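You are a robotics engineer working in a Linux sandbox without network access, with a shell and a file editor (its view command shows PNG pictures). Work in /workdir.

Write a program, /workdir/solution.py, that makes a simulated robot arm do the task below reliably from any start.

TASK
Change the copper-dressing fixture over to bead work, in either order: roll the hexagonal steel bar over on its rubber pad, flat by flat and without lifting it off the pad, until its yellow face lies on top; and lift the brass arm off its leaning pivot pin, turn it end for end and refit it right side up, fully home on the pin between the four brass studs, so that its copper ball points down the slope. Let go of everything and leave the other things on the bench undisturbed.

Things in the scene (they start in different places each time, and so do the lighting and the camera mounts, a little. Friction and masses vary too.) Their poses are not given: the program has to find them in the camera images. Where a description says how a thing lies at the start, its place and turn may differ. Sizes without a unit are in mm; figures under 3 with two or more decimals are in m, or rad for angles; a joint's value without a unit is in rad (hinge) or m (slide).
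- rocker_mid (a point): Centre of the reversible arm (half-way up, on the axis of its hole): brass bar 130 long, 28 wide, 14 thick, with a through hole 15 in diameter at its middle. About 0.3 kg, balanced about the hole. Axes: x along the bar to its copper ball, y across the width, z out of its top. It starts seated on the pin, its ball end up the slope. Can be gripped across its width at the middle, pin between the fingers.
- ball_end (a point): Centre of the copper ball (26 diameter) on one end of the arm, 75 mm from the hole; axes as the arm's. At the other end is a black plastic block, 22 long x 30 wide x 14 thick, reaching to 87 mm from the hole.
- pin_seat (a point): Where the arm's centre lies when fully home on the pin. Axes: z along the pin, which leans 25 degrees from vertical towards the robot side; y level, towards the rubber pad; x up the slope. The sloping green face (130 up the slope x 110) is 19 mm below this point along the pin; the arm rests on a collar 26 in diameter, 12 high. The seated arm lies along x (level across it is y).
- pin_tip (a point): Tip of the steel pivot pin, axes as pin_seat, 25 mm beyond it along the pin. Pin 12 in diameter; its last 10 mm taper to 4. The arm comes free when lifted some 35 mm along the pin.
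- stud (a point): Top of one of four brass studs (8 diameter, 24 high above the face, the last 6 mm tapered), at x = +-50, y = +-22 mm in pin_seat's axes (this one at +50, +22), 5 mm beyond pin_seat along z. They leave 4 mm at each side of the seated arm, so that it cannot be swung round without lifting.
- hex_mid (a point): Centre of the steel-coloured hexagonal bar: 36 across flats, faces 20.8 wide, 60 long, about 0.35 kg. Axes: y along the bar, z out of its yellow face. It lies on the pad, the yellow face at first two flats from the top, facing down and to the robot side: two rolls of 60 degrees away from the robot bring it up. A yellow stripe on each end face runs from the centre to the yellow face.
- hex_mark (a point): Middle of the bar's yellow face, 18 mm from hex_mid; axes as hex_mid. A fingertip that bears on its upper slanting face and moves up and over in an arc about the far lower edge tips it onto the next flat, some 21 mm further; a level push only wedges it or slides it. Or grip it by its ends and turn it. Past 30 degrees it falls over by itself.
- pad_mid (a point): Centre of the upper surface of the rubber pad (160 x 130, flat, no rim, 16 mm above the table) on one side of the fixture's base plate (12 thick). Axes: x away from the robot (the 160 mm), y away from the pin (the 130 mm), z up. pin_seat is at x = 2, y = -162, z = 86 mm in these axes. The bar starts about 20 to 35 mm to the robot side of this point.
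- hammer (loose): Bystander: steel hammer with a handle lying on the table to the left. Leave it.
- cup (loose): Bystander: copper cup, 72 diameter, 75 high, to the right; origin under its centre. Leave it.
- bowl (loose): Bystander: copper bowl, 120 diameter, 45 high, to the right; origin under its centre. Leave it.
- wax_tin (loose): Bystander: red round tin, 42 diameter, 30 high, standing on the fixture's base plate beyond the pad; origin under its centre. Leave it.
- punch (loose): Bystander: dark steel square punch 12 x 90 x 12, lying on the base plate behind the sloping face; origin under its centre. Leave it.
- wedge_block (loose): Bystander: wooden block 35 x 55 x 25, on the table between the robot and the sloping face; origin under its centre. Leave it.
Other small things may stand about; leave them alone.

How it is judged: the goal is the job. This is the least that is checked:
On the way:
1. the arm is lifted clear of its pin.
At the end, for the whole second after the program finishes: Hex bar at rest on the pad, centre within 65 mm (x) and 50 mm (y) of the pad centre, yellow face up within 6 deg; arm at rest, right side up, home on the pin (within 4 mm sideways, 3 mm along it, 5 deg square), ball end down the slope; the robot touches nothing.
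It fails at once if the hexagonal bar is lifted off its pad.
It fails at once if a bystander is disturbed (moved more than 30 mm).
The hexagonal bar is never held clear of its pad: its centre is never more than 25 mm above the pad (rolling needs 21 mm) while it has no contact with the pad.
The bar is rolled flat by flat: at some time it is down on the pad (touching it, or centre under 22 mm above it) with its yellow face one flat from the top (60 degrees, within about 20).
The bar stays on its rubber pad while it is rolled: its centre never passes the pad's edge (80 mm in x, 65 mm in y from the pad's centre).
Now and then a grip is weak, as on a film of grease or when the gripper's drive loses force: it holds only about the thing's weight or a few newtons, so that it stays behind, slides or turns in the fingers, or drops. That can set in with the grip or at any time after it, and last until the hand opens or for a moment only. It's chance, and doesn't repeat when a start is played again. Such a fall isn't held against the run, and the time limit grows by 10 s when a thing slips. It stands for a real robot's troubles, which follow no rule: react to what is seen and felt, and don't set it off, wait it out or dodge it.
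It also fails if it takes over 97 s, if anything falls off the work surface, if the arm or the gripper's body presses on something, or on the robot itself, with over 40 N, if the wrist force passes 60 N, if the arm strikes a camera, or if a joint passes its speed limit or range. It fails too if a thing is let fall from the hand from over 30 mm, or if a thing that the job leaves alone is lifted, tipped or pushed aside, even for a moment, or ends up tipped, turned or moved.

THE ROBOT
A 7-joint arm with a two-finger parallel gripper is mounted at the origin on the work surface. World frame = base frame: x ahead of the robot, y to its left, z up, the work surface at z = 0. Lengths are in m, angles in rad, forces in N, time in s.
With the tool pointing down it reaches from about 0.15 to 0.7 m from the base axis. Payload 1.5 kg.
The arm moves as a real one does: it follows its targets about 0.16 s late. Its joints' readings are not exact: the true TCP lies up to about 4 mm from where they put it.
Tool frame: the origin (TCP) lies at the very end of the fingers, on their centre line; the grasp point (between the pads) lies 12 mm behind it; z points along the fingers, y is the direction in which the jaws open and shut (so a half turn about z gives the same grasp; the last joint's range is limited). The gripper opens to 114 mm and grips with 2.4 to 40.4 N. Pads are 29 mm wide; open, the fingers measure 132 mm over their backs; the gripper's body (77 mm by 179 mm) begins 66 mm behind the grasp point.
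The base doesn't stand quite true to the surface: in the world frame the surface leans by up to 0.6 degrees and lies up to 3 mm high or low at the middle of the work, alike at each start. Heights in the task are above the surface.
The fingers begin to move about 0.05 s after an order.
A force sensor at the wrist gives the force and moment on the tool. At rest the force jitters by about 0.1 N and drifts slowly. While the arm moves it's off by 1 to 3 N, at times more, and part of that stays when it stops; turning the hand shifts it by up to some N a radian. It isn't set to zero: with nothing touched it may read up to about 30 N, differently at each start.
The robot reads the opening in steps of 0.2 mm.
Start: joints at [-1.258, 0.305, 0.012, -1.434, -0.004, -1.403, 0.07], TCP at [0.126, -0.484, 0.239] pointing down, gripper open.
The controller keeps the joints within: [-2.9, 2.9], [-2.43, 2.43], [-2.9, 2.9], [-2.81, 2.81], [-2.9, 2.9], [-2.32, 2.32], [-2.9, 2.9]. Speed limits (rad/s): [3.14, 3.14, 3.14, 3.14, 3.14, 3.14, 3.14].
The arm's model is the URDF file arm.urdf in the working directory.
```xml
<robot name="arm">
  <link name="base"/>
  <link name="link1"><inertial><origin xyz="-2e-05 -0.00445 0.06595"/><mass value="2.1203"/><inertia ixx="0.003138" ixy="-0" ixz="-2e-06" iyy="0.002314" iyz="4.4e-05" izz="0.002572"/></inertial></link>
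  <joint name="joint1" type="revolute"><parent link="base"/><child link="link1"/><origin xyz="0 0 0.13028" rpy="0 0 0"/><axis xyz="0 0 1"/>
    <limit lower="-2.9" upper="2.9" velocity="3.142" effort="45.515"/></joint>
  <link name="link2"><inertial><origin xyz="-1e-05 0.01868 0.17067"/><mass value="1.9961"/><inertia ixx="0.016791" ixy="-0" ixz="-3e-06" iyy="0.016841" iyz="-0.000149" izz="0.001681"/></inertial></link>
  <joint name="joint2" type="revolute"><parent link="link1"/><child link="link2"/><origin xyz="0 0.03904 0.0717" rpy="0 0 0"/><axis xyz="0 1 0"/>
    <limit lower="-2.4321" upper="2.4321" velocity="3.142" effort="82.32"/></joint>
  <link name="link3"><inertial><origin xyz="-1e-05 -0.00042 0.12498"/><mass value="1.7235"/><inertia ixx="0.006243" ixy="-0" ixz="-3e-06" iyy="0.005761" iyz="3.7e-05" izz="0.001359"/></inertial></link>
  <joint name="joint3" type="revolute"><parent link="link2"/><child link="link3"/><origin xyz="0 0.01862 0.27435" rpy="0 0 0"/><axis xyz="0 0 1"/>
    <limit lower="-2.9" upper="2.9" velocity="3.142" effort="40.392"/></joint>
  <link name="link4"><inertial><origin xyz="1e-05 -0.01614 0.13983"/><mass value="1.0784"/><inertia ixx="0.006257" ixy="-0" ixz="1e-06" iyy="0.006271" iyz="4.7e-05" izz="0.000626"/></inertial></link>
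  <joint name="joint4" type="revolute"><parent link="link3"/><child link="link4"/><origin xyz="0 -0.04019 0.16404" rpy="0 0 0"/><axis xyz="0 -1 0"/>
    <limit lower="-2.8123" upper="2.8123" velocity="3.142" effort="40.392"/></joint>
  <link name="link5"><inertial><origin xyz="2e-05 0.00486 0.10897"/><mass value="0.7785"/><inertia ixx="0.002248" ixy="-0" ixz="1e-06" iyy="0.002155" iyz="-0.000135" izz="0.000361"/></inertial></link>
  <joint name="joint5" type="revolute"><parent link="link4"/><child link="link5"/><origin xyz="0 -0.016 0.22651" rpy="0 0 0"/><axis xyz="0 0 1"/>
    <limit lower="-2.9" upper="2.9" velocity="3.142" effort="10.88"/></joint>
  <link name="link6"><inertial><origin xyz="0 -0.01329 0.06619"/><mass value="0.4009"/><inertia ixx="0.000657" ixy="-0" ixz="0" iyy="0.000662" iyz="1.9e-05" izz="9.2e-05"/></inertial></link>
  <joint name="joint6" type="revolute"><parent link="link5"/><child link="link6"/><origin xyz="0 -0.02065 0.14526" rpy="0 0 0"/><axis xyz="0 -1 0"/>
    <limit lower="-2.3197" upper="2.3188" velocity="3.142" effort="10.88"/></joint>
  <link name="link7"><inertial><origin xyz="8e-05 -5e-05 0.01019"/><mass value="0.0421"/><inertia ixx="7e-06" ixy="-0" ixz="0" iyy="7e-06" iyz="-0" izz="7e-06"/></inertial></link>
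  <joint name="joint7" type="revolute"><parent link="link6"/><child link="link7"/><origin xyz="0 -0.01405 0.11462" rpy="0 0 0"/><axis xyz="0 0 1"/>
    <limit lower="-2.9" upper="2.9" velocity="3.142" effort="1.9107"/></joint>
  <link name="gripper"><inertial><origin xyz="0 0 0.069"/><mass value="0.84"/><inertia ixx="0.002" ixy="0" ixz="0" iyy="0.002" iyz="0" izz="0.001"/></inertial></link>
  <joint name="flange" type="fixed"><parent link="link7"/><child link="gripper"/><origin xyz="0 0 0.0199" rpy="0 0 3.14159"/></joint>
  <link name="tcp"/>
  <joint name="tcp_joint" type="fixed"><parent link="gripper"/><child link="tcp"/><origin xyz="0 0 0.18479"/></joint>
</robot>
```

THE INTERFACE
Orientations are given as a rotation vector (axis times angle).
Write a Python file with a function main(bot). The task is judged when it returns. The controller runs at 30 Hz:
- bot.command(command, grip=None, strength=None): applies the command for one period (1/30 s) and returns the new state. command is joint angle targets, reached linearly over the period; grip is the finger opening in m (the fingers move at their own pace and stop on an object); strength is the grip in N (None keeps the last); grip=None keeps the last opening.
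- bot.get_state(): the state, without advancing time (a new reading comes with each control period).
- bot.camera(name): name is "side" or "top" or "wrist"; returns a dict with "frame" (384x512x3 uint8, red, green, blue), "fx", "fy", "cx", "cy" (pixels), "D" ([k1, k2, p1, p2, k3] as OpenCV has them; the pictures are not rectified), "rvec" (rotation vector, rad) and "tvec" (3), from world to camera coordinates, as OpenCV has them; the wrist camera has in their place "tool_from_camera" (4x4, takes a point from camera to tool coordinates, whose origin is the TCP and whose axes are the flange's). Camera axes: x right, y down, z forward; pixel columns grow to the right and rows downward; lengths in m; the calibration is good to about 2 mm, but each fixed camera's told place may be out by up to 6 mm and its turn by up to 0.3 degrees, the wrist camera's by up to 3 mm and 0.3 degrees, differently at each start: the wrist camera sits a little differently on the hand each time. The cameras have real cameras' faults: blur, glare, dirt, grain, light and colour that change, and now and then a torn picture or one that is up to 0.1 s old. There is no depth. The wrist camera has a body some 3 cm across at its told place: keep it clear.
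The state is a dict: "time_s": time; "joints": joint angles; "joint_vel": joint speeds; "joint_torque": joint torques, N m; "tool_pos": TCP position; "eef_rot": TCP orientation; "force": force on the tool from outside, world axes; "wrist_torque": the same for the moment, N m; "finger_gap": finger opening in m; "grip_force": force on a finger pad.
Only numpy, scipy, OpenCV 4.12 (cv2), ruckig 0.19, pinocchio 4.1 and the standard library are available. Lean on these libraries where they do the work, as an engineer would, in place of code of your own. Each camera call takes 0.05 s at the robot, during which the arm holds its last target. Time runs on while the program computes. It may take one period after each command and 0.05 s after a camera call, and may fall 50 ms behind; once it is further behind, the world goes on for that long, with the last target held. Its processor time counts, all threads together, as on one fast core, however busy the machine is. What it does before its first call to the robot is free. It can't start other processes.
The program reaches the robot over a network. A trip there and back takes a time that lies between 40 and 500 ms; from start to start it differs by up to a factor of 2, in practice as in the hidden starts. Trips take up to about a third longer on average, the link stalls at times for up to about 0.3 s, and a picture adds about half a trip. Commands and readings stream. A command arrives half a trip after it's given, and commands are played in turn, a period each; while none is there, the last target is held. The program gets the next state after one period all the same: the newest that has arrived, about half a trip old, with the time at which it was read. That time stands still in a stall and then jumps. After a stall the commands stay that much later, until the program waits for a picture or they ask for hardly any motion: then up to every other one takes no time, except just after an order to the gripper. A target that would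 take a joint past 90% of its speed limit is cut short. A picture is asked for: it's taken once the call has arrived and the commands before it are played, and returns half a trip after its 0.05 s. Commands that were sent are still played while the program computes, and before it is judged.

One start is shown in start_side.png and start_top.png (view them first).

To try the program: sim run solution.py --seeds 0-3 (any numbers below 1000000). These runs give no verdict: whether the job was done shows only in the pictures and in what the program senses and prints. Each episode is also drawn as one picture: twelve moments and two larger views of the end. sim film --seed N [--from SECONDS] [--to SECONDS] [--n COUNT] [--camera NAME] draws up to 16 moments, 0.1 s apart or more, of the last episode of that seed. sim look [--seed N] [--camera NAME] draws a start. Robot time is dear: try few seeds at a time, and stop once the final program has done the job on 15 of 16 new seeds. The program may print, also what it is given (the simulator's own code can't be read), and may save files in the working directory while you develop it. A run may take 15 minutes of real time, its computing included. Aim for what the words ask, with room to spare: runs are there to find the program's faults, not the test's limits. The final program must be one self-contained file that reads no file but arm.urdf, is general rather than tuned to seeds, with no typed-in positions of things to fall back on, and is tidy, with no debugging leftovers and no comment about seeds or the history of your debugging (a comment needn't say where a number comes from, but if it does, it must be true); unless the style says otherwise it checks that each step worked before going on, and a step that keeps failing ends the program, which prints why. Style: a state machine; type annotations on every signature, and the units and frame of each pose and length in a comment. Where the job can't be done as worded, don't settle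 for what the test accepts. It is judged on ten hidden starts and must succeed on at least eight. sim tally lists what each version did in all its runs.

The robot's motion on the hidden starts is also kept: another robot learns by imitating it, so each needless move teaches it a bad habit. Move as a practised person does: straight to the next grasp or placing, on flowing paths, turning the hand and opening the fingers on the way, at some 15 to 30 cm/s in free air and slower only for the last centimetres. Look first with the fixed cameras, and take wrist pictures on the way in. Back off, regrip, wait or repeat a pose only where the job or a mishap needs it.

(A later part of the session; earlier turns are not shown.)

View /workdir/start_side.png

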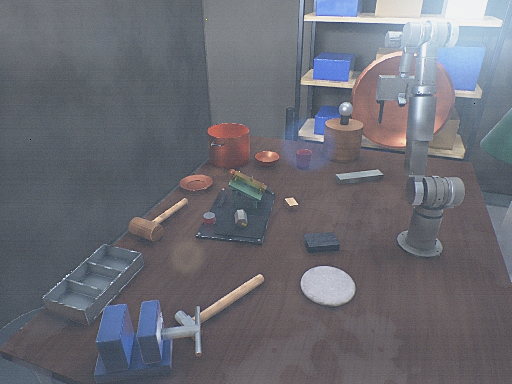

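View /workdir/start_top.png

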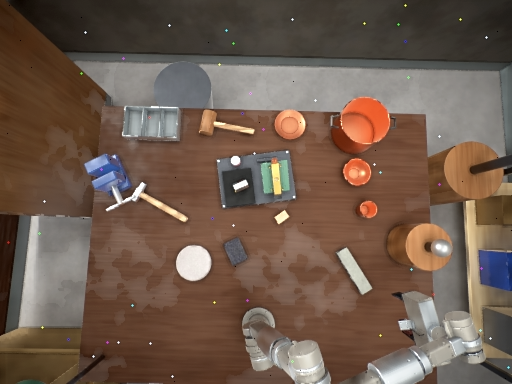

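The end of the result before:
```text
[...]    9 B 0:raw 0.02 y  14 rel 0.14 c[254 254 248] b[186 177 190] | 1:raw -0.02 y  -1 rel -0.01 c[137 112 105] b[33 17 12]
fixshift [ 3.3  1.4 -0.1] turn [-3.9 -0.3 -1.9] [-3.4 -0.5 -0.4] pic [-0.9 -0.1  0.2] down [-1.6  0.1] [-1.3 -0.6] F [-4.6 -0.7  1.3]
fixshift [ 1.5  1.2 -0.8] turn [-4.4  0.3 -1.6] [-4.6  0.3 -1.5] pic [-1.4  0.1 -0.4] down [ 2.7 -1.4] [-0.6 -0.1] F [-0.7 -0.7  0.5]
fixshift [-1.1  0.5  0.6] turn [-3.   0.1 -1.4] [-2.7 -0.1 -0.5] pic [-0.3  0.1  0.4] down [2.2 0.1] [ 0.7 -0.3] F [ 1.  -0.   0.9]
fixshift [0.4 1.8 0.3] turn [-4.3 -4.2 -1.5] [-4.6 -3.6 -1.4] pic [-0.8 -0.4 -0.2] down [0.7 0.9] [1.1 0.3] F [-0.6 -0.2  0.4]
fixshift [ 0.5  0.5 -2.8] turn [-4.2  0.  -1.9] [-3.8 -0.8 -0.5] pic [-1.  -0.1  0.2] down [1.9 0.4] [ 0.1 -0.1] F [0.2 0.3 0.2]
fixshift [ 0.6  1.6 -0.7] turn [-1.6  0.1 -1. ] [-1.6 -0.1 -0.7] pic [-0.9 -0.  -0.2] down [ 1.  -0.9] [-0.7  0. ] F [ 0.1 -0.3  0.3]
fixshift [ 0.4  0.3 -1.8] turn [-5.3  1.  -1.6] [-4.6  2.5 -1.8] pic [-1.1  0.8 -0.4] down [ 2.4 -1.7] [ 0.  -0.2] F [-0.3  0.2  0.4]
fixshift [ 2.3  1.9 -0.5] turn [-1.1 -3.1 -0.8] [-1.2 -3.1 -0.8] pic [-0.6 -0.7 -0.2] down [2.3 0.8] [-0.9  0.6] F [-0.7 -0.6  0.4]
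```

```bash
cd /workdir && cat -n solution.py | sed -n 1,480p
```

```bash
cd /workdir && cat -n solution.py | sed -n 480,760p
```

```bash
cd /workdir && cat -n solution.py | sed -n 760,1100p; ls dev data | head -80; cat dev/logrun.py dev/drop.py dev/yel.py dev/show.py
```

```text
     1	"""Change the dressing fixture over: roll the hexagonal bar, then reverse the brass arm.
     2	
     3	Lengths are in m, angles in rad, forces in N and times in s. A pose is a 4x4 matrix that takes
     4	points from a thing's own frame to the frame named in its comment. The frames are:
     5	  world  the robot's base frame
     6	  tool   origin at the TCP, z along the fingers, y along the jaws, wrist camera on the +x side
     7	  pad    origin at the middle of the rubber pad's surface, x away from the robot, z up
     8	  seat   origin at the centre of the seated arm, x up the slope, z along the pin
     9	  bar    origin at the hexagonal bar's centre, y along it, x away from the robot, z up
    10	  arm    origin at the brass arm's centre, x towards its ball, z out of its top
    11	"""
    12	from __future__ import annotations
    13	
    14	from dataclasses import dataclass
    15	from enum import Enum, auto
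    16	from typing import Any, Callable, Sequence
    17	
    18	import cv2
    19	import numpy as np
    20	import pinocchio as pin
    21	import ruckig
    22	from numpy.linalg import inv, norm
    23	from scipy.interpolate import PchipInterpolator
    24	from scipy.optimize import Bounds, minimize
    25	
    26	Array = np.ndarray
    27	Vector = Sequence[float] | Array
    28	Path = Callable[[float], Array]  # progress 0..1 -> tool pose in world
    29	
    30	
    31	class Failure(Exception):
    32	    """A step has kept failing; the message says why."""
    33	
    34	
    35	# ---------------------------------------------------------------------------- geometry
    36	
    37	def pose(xyz: Vector = (0, 0, 0), rotvec: Vector = (0, 0, 0)) -> Array:
    38	    """Pose from a position (m) and a rotation vector (rad), both in the parent frame."""
    39	    result = np.eye(4)
    40	    result[:3, :3] = pin.exp3(np.array(rotvec, float))
    41	    result[:3, 3] = xyz
    42	    return result
    43	
    44	
    45	def about_y(angle: float) -> Array:
    46	    return pose(rotvec=(0, angle, 0))
    47	
    48	
    49	def about_z(angle: float) -> Array:
    50	    return pose(rotvec=(0, 0, angle))
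    51	
    52	
    53	def apply(frame: Array, points: Array) -> Array:
    54	    """Take points (m) from a frame to its parent frame."""
    55	    return points @ frame[:3, :3].T + frame[:3, 3]
    56	
    57	
    58	def heading(frame: Array) -> float:
    59	    """Angle (rad) of a frame's x axis about its parent's z axis."""
    60	    return float(np.arctan2(frame[1, 0], frame[0, 0]))
    61	
    62	
    63	def blend(a: Array, b: Array, share: float) -> Array:
    64	    """The pose a share of the way from a to b, which have the same parent frame."""
    65	    turn = pin.log3(a[:3, :3].T @ b[:3, :3])
    66	    return a @ pose(share * apply(inv(a), b[:3, 3]), share * turn)
    67	
    68	
    69	def ease(s: float, start: float = 0.0, end: float = 1.0) -> float:
    70	    """Smooth step from 0 to 1 as s goes from start to end."""
    71	    u = min(max((s - start) / (end - start), 0.0), 1.0)
    72	    return u * u * (3 - 2 * u)
    73	
    74	
    75	def curve(a: Array, b: Array, leave: Vector = (0, 0, 0), arrive: Vector = (0, 0, 0)) -> Path:
    76	    """Bezier path between two tool poses in world; leave and arrive are its handles (m, world)."""
    77	    def path(s: float) -> Array:
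    78	        result = blend(a, b, ease(s))
    79	        result[:3, 3] += 3 * s * (1 - s) * ((1 - s) * np.array(leave) + s * np.array(arrive))
    80	        return result
    81	    return path
    82	
    83	
    84	@dataclass
    85	class Box:
    86	    frame: Array  # pose in the frame of the points it is tested against
    87	    low: Vector  # m, opposite corners in its own frame
    88	    high: Vector
    89	
    90	    def distance(self, points: Array) -> float:
    91	        """Distance (m) to the nearest of some points; negative if one lies inside."""
    92	        local = apply(inv(self.frame), points)
    93	        outside = np.maximum(np.array(self.low) - local, local - np.array(self.high))
    94	        return float((norm(np.maximum(outside, 0), axis=1) + np.minimum(outside.max(1), 0)).min())
    95	
    96	    def hides(self, eye: Array, points: Array) -> Array:
    97	        """For each point, whether the box stands between it and the eye (both in m)."""
    98	        to_box = inv(self.frame)
    99	        origin = apply(to_box, eye)
   100	        ray = apply(to_box, points) - origin + 1e-12
   101	        ends = np.array([(np.array(corner) - origin) / ray for corner in (self.low, self.high)])
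   102	        near, far = ends.min(0).max(1), ends.max(0).min(1)
   103	        return (near < far) & (near < 0.98) & (far > 0)
   104	
   105	
   106	def lattice(*axes: Vector) -> Array:
   107	    return np.stack(np.meshgrid(*axes, indexing="ij"), -1).astype(float)
   108	
   109	
   110	# ---------------------------------------------------------------------------- shapes
   111	# A shape is an (n, 4, 3) array of short edge pieces: both ends (m) and the normals of the two
   112	# faces that meet there. Pieces with zero normals can be seen from every side.
   113	
   114	def line(a: Vector, b: Vector, first: Vector = (0, 0, 0), second: Vector = (0, 0, 0),
   115	         piece: float = 0.010) -> Array:
   116	    """A straight edge from a to b (m), cut into pieces of about the given length (m)."""
   117	    count = max(1, round(norm(np.subtract(b, a)) / piece))
   118	    knots = np.linspace(a, b, count + 1)
   119	    return np.stack([knots[:-1], knots[1:], np.tile(first, (count, 1)), np.tile(second, (count, 1))], 1)
   120	
   121	
   122	def prism(outline: Sequence[Vector], top: float, bottom: float | None = None,
   123	          piece: float = 0.010) -> Array:
   124	    """Edges of an upright prism with an anticlockwise outline (m); without a bottom, only its top."""
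   125	    corners = np.array(outline)
   126	    sides = np.roll(corners, -1, 0) - corners
   127	    normals = np.c_[sides[:, 1], -sides[:, 0], np.zeros(len(sides))] / norm(sides, axis=1)[:, None]
   128	    edges = []
   129	    for i, (a, b) in enumerate(zip(corners, corners + sides)):
   130	        edges.append(line((*a, top), (*b, top), normals[i], (0, 0, 1), piece))
   131	        if bottom is not None:
   132	            edges.append(line((*a, bottom), (*b, bottom), normals[i], (0, 0, -1), piece))
   133	            edges.append(line((*a, bottom), (*a, top), normals[i], normals[i - 1], piece))
   134	    return np.concatenate(edges)
   135	
   136	
   137	def slab(outline: Sequence[Vector], top: float, bottom: float, piece: float) -> Array:
   138	    """Silhouette of a dark, flat prism (m): the top edges of its far sides, the foot of its near ones."""
   139	    far, near = prism(outline, top, piece=piece), prism(outline, bottom, piece=piece)
   140	    far[:, 2:], near[:, 2:] = -far[:, 2:3], near[:, 2:3]
   141	    return np.concatenate([far, near])
   142	
   143	
   144	def rectangle(x0: float, x1: float, y0: float, y1: float) -> list[Vector]:
   145	    return [(x0, y0), (x1, y0), (x1, y1), (x0, y1)]
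   146	
   147	
   148	def ring(centre: Array, axis: Array, radius: float, count: int) -> Array:
   149	    """A circle (m) about an axis."""
   150	    across = np.linalg.svd(axis[None])[2][1:]
   151	    angle = np.linspace(0, 2 * np.pi, count + 1)
   152	    knots = centre + radius * np.c_[np.cos(angle), np.sin(angle)] @ across
   153	    return np.stack([knots[:-1], knots[1:], 0 * knots[1:], 0 * knots[1:]], 1)
   154	
   155	
   156	def placed(frame: Array, shape: Array) -> Array:
   157	    """Take a shape from a frame to its parent frame."""
   158	    result = shape @ frame[:3, :3].T
   159	    result[:, :2] += frame[:3, 3]
   160	    return result
   161	
   162	
   163	FLAT = np.pi / 3  # rad, from one flat of the bar to the next
   164	BAR_HALF = 0.018  # m, from the bar's axis to a flat
   165	BAR_SIDE = 0.0208  # m, width of a flat, and the bar's travel in one roll
   166	BAR_LENGTH = 0.060  # m
   167	ARM_WIDTH = 0.028  # m
   168	BALL = np.array([0.075, 0.0, 0.0])  # m, centre of the ball in arm
   169	BALL_RADIUS = 0.013  # m
   170	PAD_HEIGHT = 0.016  # m, above the table
   171	SEAT = pose((0.002, -0.162, 0.086), (0, np.radians(-25), 0))  # pose in pad
   172	STUDS = lattice((-0.05, 0.05), (-0.022, 0.022), (0.005,)).reshape(-1, 3)  # m, their tops in seat
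   173	DOWN = pose(rotvec=(np.pi, 0, 0))  # tool pose in a thing's frame, pointing into its top
   174	
   175	FIXTURE_SHAPE = np.concatenate([  # in pad: the sloping face, the pad and the base plate
   176	    placed(SEAT, prism(rectangle(-0.0635, 0.0650, -0.0542, 0.0546), -0.019)),
   177	    slab(rectangle(-0.080, 0.080, -0.065, 0.065), 0.0, -0.004, 0.014),
   178	    slab(rectangle(-0.083, 0.1395, -0.246, 0.0815), -0.004, -0.016, 0.020)])
   179	BAR_SHAPE = placed(pose(rotvec=(np.pi / 2, 0, 0)), prism(  # in bar
   180	    [(BAR_SIDE * np.cos(i * FLAT), BAR_SIDE * np.sin(i * FLAT)) for i in range(6)],
   181	    BAR_LENGTH / 2, -BAR_LENGTH / 2, 0.008))
   182	ARM_SHAPE = np.concatenate([  # in arm: the brass bar's top, the black block's top and the hole
   183	    prism(rectangle(-0.065, 0.065, -0.014, 0.014), 0.007, piece=0.008),
   184	    prism(rectangle(-0.087, -0.065, -0.015, 0.015), 0.007)[:-5],
   185	    ring(np.array([0, 0, 0.007]), np.array([0, 0, 1.0]), 0.0075, 10)])
   186	
   187	# m, in pad: points on what the hand has to clear beside the pad (slope, arm, wax tin)
   188	OBSTACLES = np.concatenate([
   189	    apply(SEAT, lattice(np.linspace(-0.065, 0.065, 14), np.linspace(-0.055, 0.055, 8),
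   190	                        (-0.029, -0.019)).reshape(-1, 3)),
   191	    apply(SEAT, lattice(np.linspace(-0.088, 0.088, 12), (-0.026, 0, 0.026), (0.013,)).reshape(-1, 3)),
   192	    lattice((0.088, 0.110, 0.135), np.linspace(-0.04, 0.07, 12), (0.005, 0.027)).reshape(-1, 3)])
   193	
   194	
   195	def finger_shape(gap: float) -> Array:
   196	    """Outline of both fingers in tool, as the wrist camera sees them at an opening (m)."""
   197	    edges = []
   198	    for side in (-1, 1):
   199	        for a, b in (((0.0137, 0.0094, -0.002), (0.0137, 0.0104, -0.042)),
   200	                     ((0.0137, 0.0045, 0.0), (0.0137, 0.0090, 0.0)),
   201	                     ((-0.011, 0.0011, -0.0003), (0.011, 0.0011, -0.0003)),
   202	                     ((-0.014, 0.0007, -0.004), (-0.014, 0.0007, -0.028))):
   203	            a, b = (np.add((a, b), (0, gap / 2, 0)) * (1, side, 1))
   204	            edges.append(line(a, b, piece=0.006))
   205	    return np.concatenate(edges)
   206	
   207	
   208	def finger_boxes(tool: Array, gap: float) -> list[Box]:
   209	    """Both fingers and their carriers, for a tool pose in any frame and an opening (m)."""
   210	    return [Box(tool @ about_z(turn), low, high) for turn in (0, np.pi) for low, high in (
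   211	        ((-0.015, gap / 2 - 0.001, -0.09), (0.015, gap / 2 + 0.012, 0.001)),
   212	        ((-0.015, gap / 2, -0.09), (0.015, gap / 2 + 0.038, -0.076)))]
   213	
   214	
   215	def clearance(tool: Array, gap: float) -> float:
   216	    """Distance (m) from the hand to the obstacles, for a tool pose in pad and an opening (m)."""
   217	    body = Box(tool, (-0.0385, -0.0895, -0.185), (0.0385, 0.0895, -0.078))
   218	    camera = Box(tool, (0.0385, 0.003, -0.185), (0.088, 0.043, -0.146))
   219	    return min(box.distance(OBSTACLES) for box in [body, camera, *finger_boxes(tool, gap)])
   220	
   221	
   222	# ---------------------------------------------------------------------------- vision
   223	
   224	GOOD_FIT = 0.35  # quality below which a fit is not used
   225	SURE_FIT = 0.6  # quality above which no other pose is looked for
   226	LOOSE_SPREAD = (0.005, 0.005, 0.008, 0.05, 0.08, 0.04)  # m and rad, of a fallen arm's pose
   227	
   228	
   229	class View:
   230	    """A picture together with its camera's model."""
   231	
   232	    def __init__(self, shot: dict[str, Any], camera: Array, blockers: Sequence[Box] = ()) -> None:
   233	        self.image = cv2.GaussianBlur(cv2.medianBlur(shot["frame"], 3).astype(np.float32), (0, 0), 0.7)
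   234	        self.focal = np.array([shot["fx"], shot["fy"]])  # px
   235	        self.centre = np.array([shot["cx"], shot["cy"]])  # px
   236	        self.radial = np.array(shot["D"])[[4, 1, 0]]  # k3, k2, k1
   237	        self.from_world = inv(camera)  # camera is the camera's pose in world
   238	        self.eye = camera[:3, 3]  # m, world
   239	        self.blockers = list(blockers)  # in world
   240	
   241	    def project(self, points: Array) -> Array:
   242	        """Pixels of points (m, world)."""
   243	        local = apply(self.from_world, points)
   244	        flat = local[..., :2] / np.maximum(local[..., 2:], 1e-3)
   245	        r2 = np.minimum((flat ** 2).sum(-1, keepdims=True), 1.0)
   246	        return flat * (1 + r2 * np.polyval(self.radial, r2)) * self.focal + self.centre
   247	
   248	    def colours(self, pixels: Array) -> Array:
   249	        grid = pixels.astype(np.float32).reshape(len(pixels), -1, 2)
   250	        found = cv2.remap(self.image, grid, None, cv2.INTER_LINEAR, borderMode=cv2.BORDER_REPLICATE)
   251	        return found.reshape(*pixels.shape[:-1], 3)
   252	
   253	    def sees(self, points: Array, blockers: Sequence[Box] = ()) -> Array:
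   254	        """For each point (m, world), whether it is in the picture and not hidden."""
   255	        pixels = self.project(points)
   256	        seen = ((pixels > 4) & (pixels < np.array(self.image.shape[1::-1]) - 5)).all(1)
   257	        for box in [*self.blockers, *blockers]:
   258	            seen &= ~box.hides(self.eye, points)
   259	        return seen
   260	
   261	    def shows(self, shape: Array, blockers: Sequence[Box] = ()) -> Array:
   262	        """For each piece of a shape (in world), whether it can be seen."""
   263	        ray = self.eye - shape[:, 0]
   264	        facing = np.einsum("nkj,nj->nk", shape[:, 2:], ray).max(1) > 0.05 * norm(ray, axis=1)
   265	        pixels = self.project(shape[:, :2])
   266	        return ((facing | ~shape[:, 2:].any((1, 2))) & (norm(pixels[:, 1] - pixels[:, 0], axis=1) > 1.5)
   267	                & self.sees(shape[:, 0], blockers) & self.sees(shape[:, 1], blockers))
   268	
   269	
   270	class EdgeSearch:
   271	    """The colour edges that lie across each piece of a projected shape, within a reach (px)."""
   272	
   273	    def __init__(self, view: View, pixels: Array, reach: int) -> None:
   274	        along = pixels[:, 1] - pixels[:, 0]
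   275	        self.normal = along[:, ::-1] * (1, -1) / norm(along, axis=1, keepdims=True)
   276	        self.reach = reach
   277	        self.rows = np.arange(len(pixels))
   278	        offsets = np.arange(-reach - 1, reach + 2)
   279	        strips = view.colours(pixels[:, 0, None, None]
   280	                              + np.linspace(0.08, 0.92, 7)[:, None] * along[:, None, None]
   281	                              + offsets[:, None, None] * self.normal[:, None, None]).mean(2)
   282	        slope = norm(strips[:, 2:] - strips[:, :-2], axis=2)
   283	        before, after = np.roll(slope, 1, 1), np.roll(slope, -1, 1)
   284	        peak = (slope >= before) & (slope > after)
   285	        peak[:, [0, -1]] = False
   286	        bend = np.minimum(before - 2 * slope + after, -1e-6)
   287	        self.where = offsets[1:-1] + np.where(peak, 0.5 * (before - after) / bend, 0)  # px
   288	        grain = 2.5 * np.percentile(slope, 30) + 2
   289	        rank = np.sqrt(slope / (slope.max(1, keepdims=True) + 1e-6))
   290	        self.worth = peak * slope ** 2 / (slope ** 2 + grain ** 2) * (0.5 + 0.5 * rank)
   291	
   292	    def match(self, shift: Array, width: float) -> tuple[Array, Array]:
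   293	        """Worth and offset (px) of the best edge within about a width (px) of each shifted piece."""
   294	        worth = self.worth * np.exp(-0.5 * ((self.where - shift[:, None]) / width) ** 2)
   295	        best = worth.argmax(1)
   296	        return worth[self.rows, best], self.where[self.rows, best]
   297	
   298	    def promising(self, jacobian: Array) -> list[Array]:
   299	        """A few distinct, well-matching parameter vectors, drawn from a unit normal prior."""
   300	        table = np.max([np.roll(self.worth, k, 1) * np.exp(-0.08 * k * k) for k in range(-5, 6)], 0)
   301	        random = np.random.default_rng(0)
   302	        size = jacobian.shape[1]
   303	
   304	        def ranked(drawn: Array) -> Array:
   305	            column = np.clip(np.rint(drawn @ jacobian.T).astype(int) + self.reach, 0, 2 * self.reach)
   306	            return drawn[np.argsort(0.5 * (drawn ** 2).sum(1) - table[self.rows, column].sum(1))]
   307	
   308	        best = ranked(random.normal(size=(3000, size)))[:40]
   309	        scatter = 0.4 * random.random((1600, 1)) * random.normal(size=(1600, size))
   310	        chosen = [np.zeros(size)]
   311	        for guess in ranked(np.repeat(best, 40, 0) + scatter)[:300]:
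   312	            if len(chosen) < 7 and np.abs((guess - chosen) @ jacobian.T).max(1).min() > 4:
   313	                chosen.append(guess)
   314	        return chosen
   315	
   316	
   317	@dataclass
   318	class Fit:
   319	    pose: Array  # in the frame of the guess it was fitted from
   320	    quality: float  # 0..1, how much of the shape lies on edges in the picture
   321	
   322	
   323	def fit_shape(view: View, shape: Array, guess: Array, spread: Vector,
   324	              blockers: Sequence[Box] = ()) -> Fit:
   325	    """Lay a shape (in its own frame) on the picture's edges, starting from a pose in world.
   326	
   327	    spread is the guess's standard deviation along (m) and about (rad) its own three axes.
   328	    """
   329	    steps = np.diag(spread)[np.array(spread) > 0]
   330	    unit = np.eye(len(steps))
   331	
   332	    def pose_at(parameters: Array) -> Array:
   333	        return guess @ pose(*(parameters @ steps).reshape(2, 3))
   334	
   335	    found, quality = np.zeros(len(steps)), 0.0
   336	    for wide in (True, False, False):
   337	        ends = shape[view.shows(placed(pose_at(found), shape), blockers), :2]
   338	        if len(ends) < 8:
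   339	            return Fit(guess, 0.0)
   340	        pixels = view.project(apply(pose_at(found), ends))
   341	        motion = np.stack([10 * (view.project(apply(pose_at(found + 0.1 * step), ends)) - pixels).mean(1)
   342	                           for step in unit], 2)
   343	        reach = int(np.clip(3 * norm(motion, axis=2).max(), 10, 60)) if wide else 10
   344	        search = EdgeSearch(view, pixels, reach)
   345	        jacobian = np.einsum("nj,njk->nk", search.normal, motion)
   346	        results = []
   347	        for step in search.promising(jacobian) if wide else [0 * found]:
   348	            for width in (3, 3, 2, 2, 1.5, 1.2) if wide else (2, 1.5, 1.2, 1, 1):
   349	                worth, offset = search.match(jacobian @ step, width)
   350	                weighted = jacobian.T * worth / width ** 2
   351	                step = np.linalg.solve(weighted @ jacobian + unit, weighted @ offset - found)
   352	            worth = search.match(jacobian @ step, 1.2)[0]
   353	            results.append((worth.sum() - 0.5 * norm(found + step) ** 2, worth.mean(), found + step))
   354	        _, quality, found = max(results, key=lambda result: result[0])
   355	    return Fit(pose_at(found), float(quality))
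   356	
   357	
   358	def patch(grid: Array, yaw: float, x0: float, x1: float, half_width: float) -> Array:
   359	    """Mask of a rectangle (m) turned by a yaw (rad), on a square lattice of points (m)."""
   360	    x, y, _ = np.moveaxis(apply(about_z(-yaw), grid), -1, 0)
   361	    inside = np.minimum(np.minimum(x - x0, x1 - x), half_width - np.abs(y))
   362	    return np.clip(inside / norm(grid[1, 0] - grid[0, 0]) + 0.5, 0, 1)
   363	
   364	
   365	def match_on_plane(view: View, plane: Array, half_size: Vector, step: float, mix: Array,
   366	                   template: Callable[[Array, float], Array], radius: float, yaws: Array) -> Fit:
   367	    """Find a flat pattern on a plane (pose in world) by correlation; the result is in world.
   368	
   369	    half_size (m) bounds the search, step (m) is its resolution, mix turns colours into the channels
   370	    compared, and template draws the pattern, which fits in a radius (m), at each yaw (rad).
   371	    """
   372	    area = lattice(*(np.arange(-half - radius, half + radius, step) for half in half_size), (0,))[:, :, 0]
   373	    picture = (view.colours(view.project(apply(plane, area))) @ mix).astype(np.float32)
   374	    cells = round(radius / step)
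   375	    ticks = step * np.arange(-cells, cells + 1)
   376	    grid = lattice(ticks, ticks, (0,))[:, :, 0]
   377	    fits = []
   378	    for yaw in yaws:
   379	        scores = cv2.matchTemplate(picture, template(grid, yaw).astype(np.float32), cv2.TM_CCOEFF_NORMED)
   380	        _, score, _, (column, row) = cv2.minMaxLoc(scores)
   381	        fits.append(Fit(plane @ pose(area[row + cells, column + cells], (0, 0, yaw)), score))
   382	    return max(fits, key=lambda fit: fit.quality)
   383	
   384	
   385	def arm_shape(view: View, arm: Array) -> Array:
   386	    """The arm's shape in its own frame, with the ball's outline as seen for an arm pose in world."""
   387	    ball = ring(BALL, apply(inv(arm), view.eye) - BALL, BALL_RADIUS, 16)
   388	    return np.concatenate([ARM_SHAPE, ball[ball[:, :2, 0].min(1) > 0.067]])
   389	
   390	
   391	def arm_boxes(arm: Array) -> list[Box]:
   392	    """What the arm hides, for its pose in world."""
   393	    return [Box(arm, (-0.088, -0.016, -0.007), (0.088, 0.016, 0.007))]
   394	
   395	
   396	def find_fixture(view: View) -> Fit:
   397	    """Pad pose in world, from the top camera: a brass bar on a green face, then the outlines."""
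   398	    def template(grid: Array, yaw: float) -> Array:
   399	        brass = patch(grid, yaw, -0.059, 0.059, 0.014)
   400	        green = patch(grid, yaw, -0.055, 0.063, 0.055) * (1 - brass)
   401	        return np.dstack([green - 0.7 * brass, 0.5 * green + 1.8 * brass])
   402	
   403	    chroma = np.array([[-1, 0], [1, 1], [0, -1]])  # green less red, green less blue
   404	    workspace = pose((0.5, 0, PAD_HEIGHT + SEAT[2, 3]))  # in world, level with the seat
   405	    rough = match_on_plane(view, workspace, (0.28, 0.4), 0.004, chroma, template, 0.088,
   406	                           np.radians(np.arange(-36, 37, 4)))
   407	    shape = placed(pose(-SEAT[:3, 3]), FIXTURE_SHAPE)
   408	    fine = fit_shape(view, shape, rough.pose, (0.006, 0.006, 0, 0, 0, 0.06))
   409	    return Fit(fine.pose @ pose(-SEAT[:3, 3]), rough.quality)
   410	
   411	
   412	def find_bar(view: View, pad: Array) -> Fit:
   413	    """Rough bar pose in world: a bright oblong on the dark pad (pose in world)."""
   414	    def template(grid: Array, yaw: float) -> Array:
   415	        return patch(grid, yaw, -0.014, 0.014, BAR_LENGTH / 2)
   416	
   417	    height = 0.032  # m above the pad, that of the bar's bright upper faces
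   418	    fit = match_on_plane(view, pad @ pose((0, 0, height)), (0.07, 0.05), 0.002, np.ones((3, 1)),
   419	                         template, 0.044, np.radians(np.arange(-60, 61, 3)))
   420	    return Fit(fit.pose @ pose((0, 0, BAR_HALF - height)), fit.quality)
   421	
   422	
   423	def refit_fixture(view: View, pad: Array, arm: Array, shift: float, yaw: float) -> Fit:
   424	    """Pad pose in world from a wrist picture, given guesses in world good to a shift (m) and yaw (rad)."""
   425	    middle = pose((0, -0.1, 0.04))  # in pad
   426	    slope = Box(pad @ SEAT, (-0.065, -0.055, -0.029), (0.065, 0.055, -0.020))
   427	    fit = fit_shape(view, placed(inv(middle), FIXTURE_SHAPE), pad @ middle,
   428	                    (shift, shift, min(shift, 0.004), 0.006, 0.006, yaw), [slope, *arm_boxes(arm)])
   429	    return Fit(fit.pose @ inv(middle), fit.quality)
   430	
   431	
   432	def yellow_face(view: View, bar: Array, expected: int) -> int:
   433	    """How many flats from the top, towards the robot, the yellow face of a bar (pose in world) lies.
   434	
   435	    A face that is hidden or burnt out to white says nothing; the expected answer then stands.
   436	    """
   437	    spots = lattice((-0.005, 0, 0.005), np.linspace(-0.022, 0.022, 9), (BAR_HALF,)).reshape(-1, 3)
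   438	    scores = {flats: -2.0 * abs(flats - expected) for flats in (-1, 0, 1, 2)}
   439	    for flats in (-1, 0, 1):
   440	        face = bar @ about_y(-flats * FLAT)  # in world, z out of the face
   441	        eye = apply(inv(face), view.eye) - (0, 0, BAR_HALF)
   442	        points = apply(face, spots)
   443	        points = points[view.sees(points)]
   444	        if eye[2] < 0.3 * norm(eye) or len(points) < 9:
   445	            continue
   446	        red, green, blue = view.colours(view.project(points)).T
   447	        yellowness = np.median((np.minimum(red, green) - blue - np.abs(red - green) / 2) / (red + 20))
   448	        trust = np.clip((245 - np.median(blue)) / 40, 0, 1)
   449	        print("  yellow", flats, round(float(yellowness), 2), round(float(trust), 2), np.median([red, green, blue], 1).round())
   450	        scores[flats] += trust * np.clip((yellowness - 0.09) / 0.03, -3, 6)
   451	    return max(scores, key=scores.get)
   452	
   453	
   454	def looks_like_arm(view: View, arm: Array) -> bool:
   455	    """Whether the colours fit an arm pose in world: brass along the bar, copper at the ball's end."""
   456	    def colour(points: Array) -> Array:
   457	        points = apply(arm, points.reshape(-1, 3))
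   458	        points = points[view.sees(points)]
   459	        return np.median(view.colours(view.project(points)), 0) if len(points) else np.zeros(3)
   460	
   461	    across = (-0.006, 0, 0.006)
   462	    halves = [colour(lattice(side * np.linspace(0.02, 0.06, 6), across, (0.007,))) for side in (-1, 1)]
   463	    ball, block = (colour(lattice(side * np.array([0.070, 0.075, 0.080]), across, (0.007,))) for side in (1, -1))
   464	    return all(red > green - 5 for red, green, _ in halves) and ball[0] - ball[2] > block[0] - block[2]
   465	
   466	
   467	def fit_arm(view: View, guesses: Sequence[Array], spread: Vector) -> Fit:
   468	    """The best arm pose in world from several guesses in world; spread is as for fit_shape."""
   469	    fits = [fit_shape(view, arm_shape(view, guess), guess, spread) for guess in guesses]
   470	    fits = [fit for fit in fits if looks_like_arm(view, fit.pose)]
   471	    return max(fits, key=lambda fit: fit.quality, default=Fit(np.eye(4), 0.0))
   472	
   473	
   474	def find_arm_in_hand(view: View, expected: Array) -> Fit:
   475	    """Arm pose in world after it has slid and pitched between the fingers from an expected pose in world."""
   476	    guesses = [expected @ pose((x, 0, -0.005 - 0.015 * abs(pitch)), (0, pitch, 0))
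   477	               for x in np.linspace(-0.028, 0.028, 5) for pitch in np.linspace(-0.75, 0.75, 7)]
   478	    rough = fit_arm(view, guesses, (0.006, 0.001, 0.006, 0, 0.1, 0.015))
   479	    return fit_arm(view, [rough.pose], (0.003, 0.001, 0.004, 0, 0.05, 0.01))
   480
```

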